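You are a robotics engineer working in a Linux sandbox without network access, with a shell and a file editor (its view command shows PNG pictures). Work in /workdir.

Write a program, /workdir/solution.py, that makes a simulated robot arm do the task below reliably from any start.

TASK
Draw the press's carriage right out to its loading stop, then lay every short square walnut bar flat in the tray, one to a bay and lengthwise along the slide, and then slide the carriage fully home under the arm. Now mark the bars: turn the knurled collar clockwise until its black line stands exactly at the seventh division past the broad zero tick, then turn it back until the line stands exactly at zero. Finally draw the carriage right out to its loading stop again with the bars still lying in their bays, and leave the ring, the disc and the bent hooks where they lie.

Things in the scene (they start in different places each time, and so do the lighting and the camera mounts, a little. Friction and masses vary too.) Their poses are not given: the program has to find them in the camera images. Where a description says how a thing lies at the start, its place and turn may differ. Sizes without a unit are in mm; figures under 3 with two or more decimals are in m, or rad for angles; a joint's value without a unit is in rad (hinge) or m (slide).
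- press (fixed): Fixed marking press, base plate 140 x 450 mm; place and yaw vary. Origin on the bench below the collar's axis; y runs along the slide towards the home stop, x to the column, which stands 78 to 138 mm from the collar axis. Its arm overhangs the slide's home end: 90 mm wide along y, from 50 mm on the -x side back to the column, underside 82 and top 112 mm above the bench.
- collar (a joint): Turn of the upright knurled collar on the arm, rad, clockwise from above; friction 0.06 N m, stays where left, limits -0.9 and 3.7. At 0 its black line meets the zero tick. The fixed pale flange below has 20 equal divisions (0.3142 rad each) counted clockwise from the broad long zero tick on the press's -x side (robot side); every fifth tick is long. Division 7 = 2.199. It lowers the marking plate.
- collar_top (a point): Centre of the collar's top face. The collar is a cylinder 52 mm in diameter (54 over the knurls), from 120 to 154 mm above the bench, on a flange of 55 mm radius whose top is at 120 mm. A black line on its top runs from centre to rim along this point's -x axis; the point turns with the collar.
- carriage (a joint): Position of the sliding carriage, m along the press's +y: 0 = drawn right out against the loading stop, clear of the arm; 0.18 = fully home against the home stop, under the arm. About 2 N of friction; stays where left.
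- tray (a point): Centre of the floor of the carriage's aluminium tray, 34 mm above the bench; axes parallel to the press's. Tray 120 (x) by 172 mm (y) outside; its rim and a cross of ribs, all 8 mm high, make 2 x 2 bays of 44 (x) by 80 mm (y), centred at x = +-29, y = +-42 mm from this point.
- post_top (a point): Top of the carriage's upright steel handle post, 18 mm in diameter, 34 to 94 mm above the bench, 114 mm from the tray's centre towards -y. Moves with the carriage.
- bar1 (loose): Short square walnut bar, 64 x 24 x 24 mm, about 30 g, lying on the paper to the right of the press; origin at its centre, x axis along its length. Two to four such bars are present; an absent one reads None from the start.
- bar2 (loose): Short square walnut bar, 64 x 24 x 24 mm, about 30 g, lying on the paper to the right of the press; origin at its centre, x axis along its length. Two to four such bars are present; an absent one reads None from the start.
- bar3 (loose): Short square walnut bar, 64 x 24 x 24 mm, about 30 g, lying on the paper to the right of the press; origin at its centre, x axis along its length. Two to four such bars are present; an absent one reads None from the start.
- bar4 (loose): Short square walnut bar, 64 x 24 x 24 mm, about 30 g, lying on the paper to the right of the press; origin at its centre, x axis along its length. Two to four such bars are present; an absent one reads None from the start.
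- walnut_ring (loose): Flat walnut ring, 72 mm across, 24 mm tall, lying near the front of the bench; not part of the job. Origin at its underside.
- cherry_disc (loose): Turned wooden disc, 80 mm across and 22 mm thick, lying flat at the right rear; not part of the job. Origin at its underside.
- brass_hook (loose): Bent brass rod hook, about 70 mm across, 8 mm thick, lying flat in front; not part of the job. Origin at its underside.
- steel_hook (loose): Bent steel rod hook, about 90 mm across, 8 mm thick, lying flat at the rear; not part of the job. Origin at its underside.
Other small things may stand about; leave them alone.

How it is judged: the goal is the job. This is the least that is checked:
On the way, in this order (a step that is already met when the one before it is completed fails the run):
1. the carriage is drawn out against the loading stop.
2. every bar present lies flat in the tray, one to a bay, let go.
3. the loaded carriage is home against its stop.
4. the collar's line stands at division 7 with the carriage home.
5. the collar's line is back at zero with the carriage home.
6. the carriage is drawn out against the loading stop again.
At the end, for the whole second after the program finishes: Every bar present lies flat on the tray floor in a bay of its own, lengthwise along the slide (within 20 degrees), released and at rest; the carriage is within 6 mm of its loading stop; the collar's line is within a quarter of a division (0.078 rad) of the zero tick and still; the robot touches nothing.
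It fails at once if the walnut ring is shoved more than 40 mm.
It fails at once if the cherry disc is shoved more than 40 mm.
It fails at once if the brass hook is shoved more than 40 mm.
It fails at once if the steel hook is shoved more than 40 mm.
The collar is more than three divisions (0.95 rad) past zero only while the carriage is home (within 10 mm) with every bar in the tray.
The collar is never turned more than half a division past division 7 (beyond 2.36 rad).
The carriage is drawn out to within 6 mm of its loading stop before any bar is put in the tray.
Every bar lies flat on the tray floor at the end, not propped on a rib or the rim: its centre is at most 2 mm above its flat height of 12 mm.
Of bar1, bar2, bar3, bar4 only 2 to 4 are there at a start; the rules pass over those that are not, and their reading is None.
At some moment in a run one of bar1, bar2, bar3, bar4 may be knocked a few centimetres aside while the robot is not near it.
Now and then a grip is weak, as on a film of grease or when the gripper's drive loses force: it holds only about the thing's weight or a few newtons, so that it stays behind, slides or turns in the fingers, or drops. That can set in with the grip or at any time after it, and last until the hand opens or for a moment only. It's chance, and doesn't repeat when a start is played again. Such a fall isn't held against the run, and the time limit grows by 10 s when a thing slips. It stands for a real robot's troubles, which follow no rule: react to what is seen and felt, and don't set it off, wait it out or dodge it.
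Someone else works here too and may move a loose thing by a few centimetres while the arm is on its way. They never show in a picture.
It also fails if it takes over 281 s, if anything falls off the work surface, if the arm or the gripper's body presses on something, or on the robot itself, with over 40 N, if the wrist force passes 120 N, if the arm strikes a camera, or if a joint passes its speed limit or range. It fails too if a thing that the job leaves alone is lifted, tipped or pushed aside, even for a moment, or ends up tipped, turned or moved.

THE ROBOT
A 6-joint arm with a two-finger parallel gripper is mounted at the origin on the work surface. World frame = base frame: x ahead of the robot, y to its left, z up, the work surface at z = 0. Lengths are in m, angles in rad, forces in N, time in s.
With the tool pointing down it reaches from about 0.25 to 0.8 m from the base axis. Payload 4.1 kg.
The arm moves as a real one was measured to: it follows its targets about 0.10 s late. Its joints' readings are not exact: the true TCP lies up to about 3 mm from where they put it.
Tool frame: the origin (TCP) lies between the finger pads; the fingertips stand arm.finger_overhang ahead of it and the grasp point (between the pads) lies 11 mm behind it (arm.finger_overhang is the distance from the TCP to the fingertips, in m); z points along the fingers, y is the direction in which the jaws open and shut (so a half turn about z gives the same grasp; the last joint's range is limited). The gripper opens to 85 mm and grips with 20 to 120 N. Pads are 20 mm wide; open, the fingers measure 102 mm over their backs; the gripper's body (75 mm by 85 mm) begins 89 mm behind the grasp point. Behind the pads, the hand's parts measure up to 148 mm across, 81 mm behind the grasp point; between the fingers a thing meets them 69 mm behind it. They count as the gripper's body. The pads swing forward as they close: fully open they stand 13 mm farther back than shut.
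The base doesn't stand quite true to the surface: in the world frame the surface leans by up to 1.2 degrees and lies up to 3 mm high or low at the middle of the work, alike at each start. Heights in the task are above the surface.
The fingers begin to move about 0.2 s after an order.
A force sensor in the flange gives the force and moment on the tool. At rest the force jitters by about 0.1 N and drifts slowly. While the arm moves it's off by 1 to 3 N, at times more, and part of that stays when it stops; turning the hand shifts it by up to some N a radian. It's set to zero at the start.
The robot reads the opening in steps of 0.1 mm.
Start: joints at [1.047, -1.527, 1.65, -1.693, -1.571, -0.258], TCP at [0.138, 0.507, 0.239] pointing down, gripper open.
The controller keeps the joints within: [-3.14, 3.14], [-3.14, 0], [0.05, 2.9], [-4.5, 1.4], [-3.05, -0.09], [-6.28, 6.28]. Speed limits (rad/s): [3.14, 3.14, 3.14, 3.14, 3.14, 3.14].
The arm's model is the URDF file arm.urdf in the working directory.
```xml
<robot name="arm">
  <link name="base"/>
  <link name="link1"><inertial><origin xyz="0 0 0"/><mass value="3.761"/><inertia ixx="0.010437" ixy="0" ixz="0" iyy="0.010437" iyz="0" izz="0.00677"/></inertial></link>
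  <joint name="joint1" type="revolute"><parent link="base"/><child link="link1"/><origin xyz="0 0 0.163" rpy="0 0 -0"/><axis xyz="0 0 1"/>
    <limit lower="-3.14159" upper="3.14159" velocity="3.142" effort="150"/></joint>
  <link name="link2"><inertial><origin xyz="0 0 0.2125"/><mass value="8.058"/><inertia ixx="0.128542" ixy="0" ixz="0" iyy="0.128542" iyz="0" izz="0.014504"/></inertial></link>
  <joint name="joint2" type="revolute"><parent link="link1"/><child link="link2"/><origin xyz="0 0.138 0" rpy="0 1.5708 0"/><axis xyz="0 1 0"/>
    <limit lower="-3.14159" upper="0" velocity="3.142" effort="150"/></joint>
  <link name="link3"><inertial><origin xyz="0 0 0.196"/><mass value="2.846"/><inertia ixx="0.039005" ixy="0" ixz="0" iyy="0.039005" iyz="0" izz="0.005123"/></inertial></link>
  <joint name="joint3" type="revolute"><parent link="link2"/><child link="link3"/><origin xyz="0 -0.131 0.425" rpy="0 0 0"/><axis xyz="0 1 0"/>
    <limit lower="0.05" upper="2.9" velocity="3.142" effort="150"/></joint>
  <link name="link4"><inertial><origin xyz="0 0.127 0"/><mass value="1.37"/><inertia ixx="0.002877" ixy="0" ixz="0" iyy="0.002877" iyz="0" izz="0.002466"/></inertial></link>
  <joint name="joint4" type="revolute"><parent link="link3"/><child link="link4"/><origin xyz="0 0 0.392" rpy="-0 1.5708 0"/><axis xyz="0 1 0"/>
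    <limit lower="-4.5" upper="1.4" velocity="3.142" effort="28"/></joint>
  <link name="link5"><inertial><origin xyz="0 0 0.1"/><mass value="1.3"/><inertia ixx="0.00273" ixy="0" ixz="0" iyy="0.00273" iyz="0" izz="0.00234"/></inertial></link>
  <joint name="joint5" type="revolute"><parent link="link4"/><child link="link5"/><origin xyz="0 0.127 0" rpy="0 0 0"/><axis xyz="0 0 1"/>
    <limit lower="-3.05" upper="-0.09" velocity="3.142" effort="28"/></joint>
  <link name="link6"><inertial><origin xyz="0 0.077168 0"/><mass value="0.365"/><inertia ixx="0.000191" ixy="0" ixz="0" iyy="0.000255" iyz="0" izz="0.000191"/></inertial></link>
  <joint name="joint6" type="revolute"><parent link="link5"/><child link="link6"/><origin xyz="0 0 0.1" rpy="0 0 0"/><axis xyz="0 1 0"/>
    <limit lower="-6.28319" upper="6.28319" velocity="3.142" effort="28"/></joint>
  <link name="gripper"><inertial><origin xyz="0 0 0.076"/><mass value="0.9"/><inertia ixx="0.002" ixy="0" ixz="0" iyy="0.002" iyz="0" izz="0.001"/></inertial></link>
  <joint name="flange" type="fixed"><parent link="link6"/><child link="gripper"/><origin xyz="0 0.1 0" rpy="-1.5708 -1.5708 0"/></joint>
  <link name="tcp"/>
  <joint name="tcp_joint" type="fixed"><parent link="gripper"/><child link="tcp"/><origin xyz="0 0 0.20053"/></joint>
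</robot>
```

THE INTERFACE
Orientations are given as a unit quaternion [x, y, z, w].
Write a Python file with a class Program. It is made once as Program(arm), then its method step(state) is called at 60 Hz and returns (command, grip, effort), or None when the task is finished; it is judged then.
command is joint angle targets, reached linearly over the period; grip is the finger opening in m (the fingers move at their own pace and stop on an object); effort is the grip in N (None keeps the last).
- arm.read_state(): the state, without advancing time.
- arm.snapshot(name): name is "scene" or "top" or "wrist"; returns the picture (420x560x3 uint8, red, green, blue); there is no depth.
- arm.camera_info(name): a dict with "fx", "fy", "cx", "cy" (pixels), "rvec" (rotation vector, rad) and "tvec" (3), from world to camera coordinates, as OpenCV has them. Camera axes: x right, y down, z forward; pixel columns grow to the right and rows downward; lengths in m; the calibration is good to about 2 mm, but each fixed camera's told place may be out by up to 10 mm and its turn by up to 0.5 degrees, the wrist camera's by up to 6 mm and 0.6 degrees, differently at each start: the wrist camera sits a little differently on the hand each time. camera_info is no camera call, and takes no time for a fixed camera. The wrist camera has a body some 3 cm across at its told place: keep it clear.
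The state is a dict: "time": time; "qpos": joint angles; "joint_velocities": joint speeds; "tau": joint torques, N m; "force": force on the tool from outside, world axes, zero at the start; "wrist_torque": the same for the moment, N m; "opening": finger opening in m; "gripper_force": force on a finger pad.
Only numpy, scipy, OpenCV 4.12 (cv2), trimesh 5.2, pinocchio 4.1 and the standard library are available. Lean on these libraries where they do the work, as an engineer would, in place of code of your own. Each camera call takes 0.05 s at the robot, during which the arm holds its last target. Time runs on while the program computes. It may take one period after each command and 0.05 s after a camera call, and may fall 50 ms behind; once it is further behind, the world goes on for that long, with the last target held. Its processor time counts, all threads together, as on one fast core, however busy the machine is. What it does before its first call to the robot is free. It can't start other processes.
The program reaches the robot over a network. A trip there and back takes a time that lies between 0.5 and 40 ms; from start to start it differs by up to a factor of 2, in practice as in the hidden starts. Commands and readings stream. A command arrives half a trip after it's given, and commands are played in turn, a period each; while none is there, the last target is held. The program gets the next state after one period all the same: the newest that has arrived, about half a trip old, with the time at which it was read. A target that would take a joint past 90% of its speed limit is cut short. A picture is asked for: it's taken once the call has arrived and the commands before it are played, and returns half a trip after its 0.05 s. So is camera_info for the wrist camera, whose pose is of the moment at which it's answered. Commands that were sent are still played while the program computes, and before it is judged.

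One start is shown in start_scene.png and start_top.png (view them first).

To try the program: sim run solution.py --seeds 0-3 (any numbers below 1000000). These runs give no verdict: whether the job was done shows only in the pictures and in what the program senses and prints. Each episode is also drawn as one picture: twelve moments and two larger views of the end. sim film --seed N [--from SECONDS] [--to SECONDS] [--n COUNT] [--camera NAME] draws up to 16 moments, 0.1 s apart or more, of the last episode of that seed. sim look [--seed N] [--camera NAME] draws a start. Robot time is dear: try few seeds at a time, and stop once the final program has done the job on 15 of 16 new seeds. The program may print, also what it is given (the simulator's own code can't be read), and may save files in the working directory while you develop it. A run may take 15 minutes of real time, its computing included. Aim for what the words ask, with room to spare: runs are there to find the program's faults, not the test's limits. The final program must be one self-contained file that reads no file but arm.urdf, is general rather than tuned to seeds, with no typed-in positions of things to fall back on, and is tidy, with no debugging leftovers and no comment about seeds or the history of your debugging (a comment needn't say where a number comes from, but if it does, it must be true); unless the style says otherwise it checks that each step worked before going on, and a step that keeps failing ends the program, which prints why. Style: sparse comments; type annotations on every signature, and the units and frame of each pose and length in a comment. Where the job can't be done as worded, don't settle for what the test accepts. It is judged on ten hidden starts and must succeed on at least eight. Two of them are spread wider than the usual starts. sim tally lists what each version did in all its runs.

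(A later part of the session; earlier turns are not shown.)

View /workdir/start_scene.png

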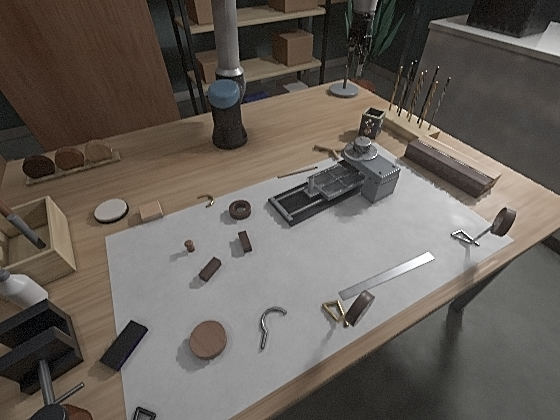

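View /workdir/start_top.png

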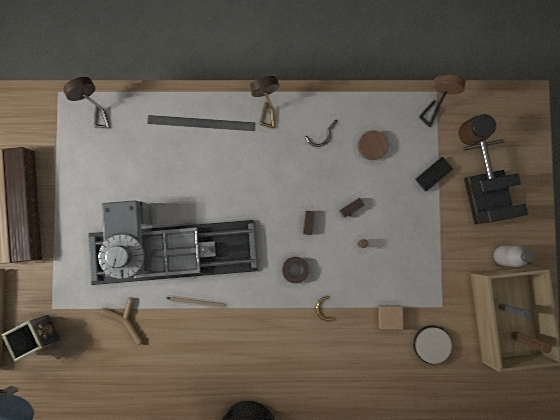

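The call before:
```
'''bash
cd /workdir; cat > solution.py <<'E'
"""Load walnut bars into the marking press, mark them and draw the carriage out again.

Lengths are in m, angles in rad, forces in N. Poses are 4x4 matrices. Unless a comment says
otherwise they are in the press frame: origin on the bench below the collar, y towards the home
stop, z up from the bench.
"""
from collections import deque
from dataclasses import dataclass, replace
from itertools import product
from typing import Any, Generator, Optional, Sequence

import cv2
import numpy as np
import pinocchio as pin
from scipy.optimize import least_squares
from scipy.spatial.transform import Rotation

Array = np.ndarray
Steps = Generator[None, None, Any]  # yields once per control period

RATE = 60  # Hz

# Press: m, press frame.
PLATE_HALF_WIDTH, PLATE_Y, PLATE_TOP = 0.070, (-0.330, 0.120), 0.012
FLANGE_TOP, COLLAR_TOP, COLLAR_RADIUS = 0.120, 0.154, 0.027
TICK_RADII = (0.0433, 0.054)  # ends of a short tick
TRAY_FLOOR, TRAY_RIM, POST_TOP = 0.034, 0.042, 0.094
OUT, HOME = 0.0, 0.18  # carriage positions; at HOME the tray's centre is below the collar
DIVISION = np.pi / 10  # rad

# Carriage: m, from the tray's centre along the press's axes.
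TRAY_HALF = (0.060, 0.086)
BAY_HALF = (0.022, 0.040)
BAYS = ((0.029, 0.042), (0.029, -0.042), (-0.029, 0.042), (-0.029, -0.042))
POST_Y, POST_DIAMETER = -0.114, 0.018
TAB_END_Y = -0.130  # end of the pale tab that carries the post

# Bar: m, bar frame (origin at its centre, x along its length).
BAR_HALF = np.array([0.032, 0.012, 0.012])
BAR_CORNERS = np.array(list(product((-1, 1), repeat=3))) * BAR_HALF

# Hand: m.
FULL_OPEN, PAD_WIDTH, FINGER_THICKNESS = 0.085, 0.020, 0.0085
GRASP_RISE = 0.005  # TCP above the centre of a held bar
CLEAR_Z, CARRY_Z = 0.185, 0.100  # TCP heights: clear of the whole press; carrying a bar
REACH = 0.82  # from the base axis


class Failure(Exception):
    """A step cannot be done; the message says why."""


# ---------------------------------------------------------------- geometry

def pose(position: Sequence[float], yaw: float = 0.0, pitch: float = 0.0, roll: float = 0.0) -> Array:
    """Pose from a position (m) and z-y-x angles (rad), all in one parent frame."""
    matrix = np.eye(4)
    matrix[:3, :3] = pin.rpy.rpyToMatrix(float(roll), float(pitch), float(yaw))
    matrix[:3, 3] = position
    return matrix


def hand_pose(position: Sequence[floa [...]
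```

View /workdir/m.png

```text
1 [0.555 0.316] -0.12 (array([-0.001,  0.009]), np.float64(0.0)) [0.993 0.981 0.98  0.976 0.565 0.497 0.427 0.375 0.359 0.352 0.345 0.33  0.327 0.291] 1.06 3.04
2 [0.532 0.308] 0.1 (array([ 0.   , -0.002]), np.float64(0.02)) [0.947 0.937 0.906 0.89  0.556 0.476 0.43  0.422 0.337 0.333 0.319 0.281 0.268] 1.28 3.67
3 [0.535 0.292] -0.12 (array([0.001, 0.011]), np.float64(0.0)) [0.98  0.967 0.961 0.953 0.55  0.468 0.436 0.358 0.337 0.325 0.324 0.288 0.277 0.269] 1.33 3.28
4 [0.557 0.193] -0.03 (array([-0.002,  0.016]), np.float64(0.02)) [0.975 0.963 0.957 0.562 0.53  0.385 0.314 0.291] 1.07 3.49
5 [0.595 0.168] -0.12 (array([0.003, 0.019]), np.float64(0.0)) [0.986 0.975 0.928 0.522 0.46  0.358 0.323 0.305 0.288 0.257] 1.27 3.31
6 [0.623 0.189] -0.05 (array([-0.001,  0.013]), np.float64(0.0)) [0.99  0.982 0.546 0.503 0.373] 1.03 2.84
8 [0.687 0.117] -0.05 (array([-0.001,  0.018]), np.float64(0.0)) [0.86  0.745 0.393 0.379 0.304 0.295 0.291 0.284] 0.94 3.11
9 [0.656 0.276] -0.1 (array([0.003, 0.016]), np.float64(0.0)) [0.986 0.976 0.965 0.955 0.552 0.535 0.499 0.454 0.426 0.405 0.381 0.297 0.294] 0.97 2.92
10 [0.551 0.313] 0.03 (array([-0.001,  0.011]), np.float64(0.02)) [0.981 0.966 0.966 0.605 0.585 0.403 0.319 0.278 0.269 0.257] 1.43 3.75
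11 [0.53  0.309] 0.08 (array([0.002, 0.008]), np.float64(0.0)) [0.992 0.983 0.974 0.959 0.562 0.555 0.439 0.386 0.347 0.327 0.29 ] 1.33 3.63
12 [0.659 0.268] -0.12 (array([-0.003,  0.008]), np.float64(0.0)) [0.963 0.87  0.862 0.818 0.412 0.364 0.334 0.316 0.275 0.275 0.272] 0.95 2.64
13 [0.599 0.156] -0.12 (array([-0.002,  0.018]), np.float64(0.0)) [0.994 0.989 0.969 0.889 0.549 0.501 0.394 0.379 0.359 0.357 0.349 0.315 0.289] 0.97 3.38
14 [0.524 0.196] -0.1 (array([0.001, 0.012]), np.float64(0.0)) [0.969 0.953 0.935 0.58  0.492 0.444 0.369 0.299 0.287] 0.9 3.59
15 [0.559 0.325] -0.05 (array([-0.002,  0.005]), np.float64(0.0)) [0.808 0.797 0.736 0.5   0.445 0.324 0.301 0.299 0.289] 1.26 3.56
16 [0.577 0.321] 0.05 (array([-0.005,  0.01 ]), np.float64(0.02)) [0.981 0.973 0.959 0.925 0.517 0.417 0.417 0.389 0.378 0.358 0.344 0.321 0.254] 1.26 2.98
17 [0.602 0.324] -0.15 (array([-0.003,  0.004]), np.float64(0.02)) [0.928 0.863 0.85  0.829 0.402 0.361 0.346 0.319 0.312 0.306 0.286 0.277] 0.98 2.45
18 [0.649 0.213] -0.03 (array([0.   , 0.008]), np.float64(0.0)) [0.992 0.989 0.967 0.948 0.59  0.568 0.431 0.337 0.316] 0.83 2.04
19 [0.639 0.061] -0.05 (array([-0.001,  0.019]), np.float64(0.0)) [0.839 0.779 0.414 0.377 0.323 0.314 0.274] 0.7 2.0
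0.1255000000000001 0.4168332376227735 15
0.1255000000000001 0.40941552691933764 16
0.13350000000000012 0.4112410868005071 16
0.12400000000000012 0.40469557464046024 13
0.12450000000000012 0.4066420605048981 14
0.1250000000000001 0.4135904748715337 12
0.12450000000000012 None 0
None None 0
None None 0
Bar(state=array([ 0.102, -0.516,  0.014,  1.745,  0.   ,  0.   ]), score=1.0) Bar(state=array([ 0.104, -0.518, -0.002,  1.795,  0.   ,  0.001]), score=1.0) Bar(state=array([ 0.102, -0.515,  0.009,  1.798, -0.   , -0.031]), score=0.8666666666666667) 0.026303241000007915
Bar(state=array([-0.054, -0.414,  0.014,  2.269,  0.   ,  0.   ]), score=0.9990139603614807) Bar(state=array([-0.055, -0.413,  0.007,  2.292,  0.   ,  0.   ]), score=0.9811320754716981) Bar(state=array([-0.055, -0.413,  0.01 ,  2.293,  0.   ,  0.04 ]), score=0.7191011235955056) 0.03223877800000707
Bar(state=array([ 0.008, -0.606,  0.014,  0.   ,  0.   ,  0.   ]), score=0.9382412433624268) Bar(state=array([ 0.007, -0.61 ,  0.001,  0.177,  0.   , -0.   ]), score=0.9069767441860465) Bar(state=array([ 0.007, -0.608,  0.008,  0.187,  0.001, -0.002]), score=0.3283582089552239) 0.022959803000006218
Bar(state=array([-0.168, -0.384,  0.014,  0.175,  0.   ,  0.   ]), score=0.7744015455245972) Bar(state=array([-0.194, -0.371, -0.04 , -0.012,  0.   ,  0.001]), score=0.52) Bar(state=array([-0.194, -0.371, -0.04 , -0.012,  0.   ,  0.001]), score=0.0) 0.040183003000009876
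Bar(state=array([ 0.114, -0.724,  0.014,  1.92 ,  0.   ,  0.   ]), score=0.7743293046951294) Bar(state=array([ 0.118, -0.731,  0.003,  1.951, -0.   ,  0.   ]), score=1.0) Bar(state=array([ 0.118, -0.731,  0.003,  1.951, -0.   ,  0.   ]), score=0.0) 0.018884463000006235
Bar(state=array([ 0.204, -0.53 ,  0.014,  0.873,  0.   ,  0.   ]), score=0.3858569264411926) Bar(state=array([ 0.199, -0.532,  0.02 ,  1.236, -0.   ,  0.   ]), score=0.30612244897959184) Bar(state=array([ 0.225, -0.536, -0.025,  0.877,  0.   , -0.   ]), score=0.2) 0.04475685999999257
Bar(state=array([ 0.198, -0.778,  0.014,  0.873,  0.   ,  0.   ]), score=0.37944647669792175) Bar(state=array([ 0.515, -1.336, -0.667,  0.83 , -0.   , -0.   ]), score=0.8571428571428571) Bar(state=array([ 0.515, -1.336, -0.667,  0.83 , -0.   , -0.   ]), score=0.0) 0.03296103699999264
Bar(state=array([ 0.206, -0.564,  0.014,  2.443,  0.   ,  0.   ]), score=0.3303092122077942) Bar(state=array([ 0.209, -0.569,  0.012,  2.611, -0.   ,  0.   ]), score=0.30434782608695654) Bar(state=array([ 0.208, -0.564,  0.01 ,  2.392,  0.   ,  0.   ]), score=0.08695652173913043) 0.037993249999999534
Bar(state=array([ 0.1  , -0.638,  0.014,  1.92 ,  0.   ,  0.   ]), score=0.2766372561454773) Bar(state=array([ 0.099, -0.639, -0.025,  1.982,  0.   ,  0.   ]), score=0.39473684210526316) Bar(state=array([ 0.102, -0.662,  0.005,  1.649,  0.   , -0.001]), score=0.1694915254237288) 0.03768295300000091
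```

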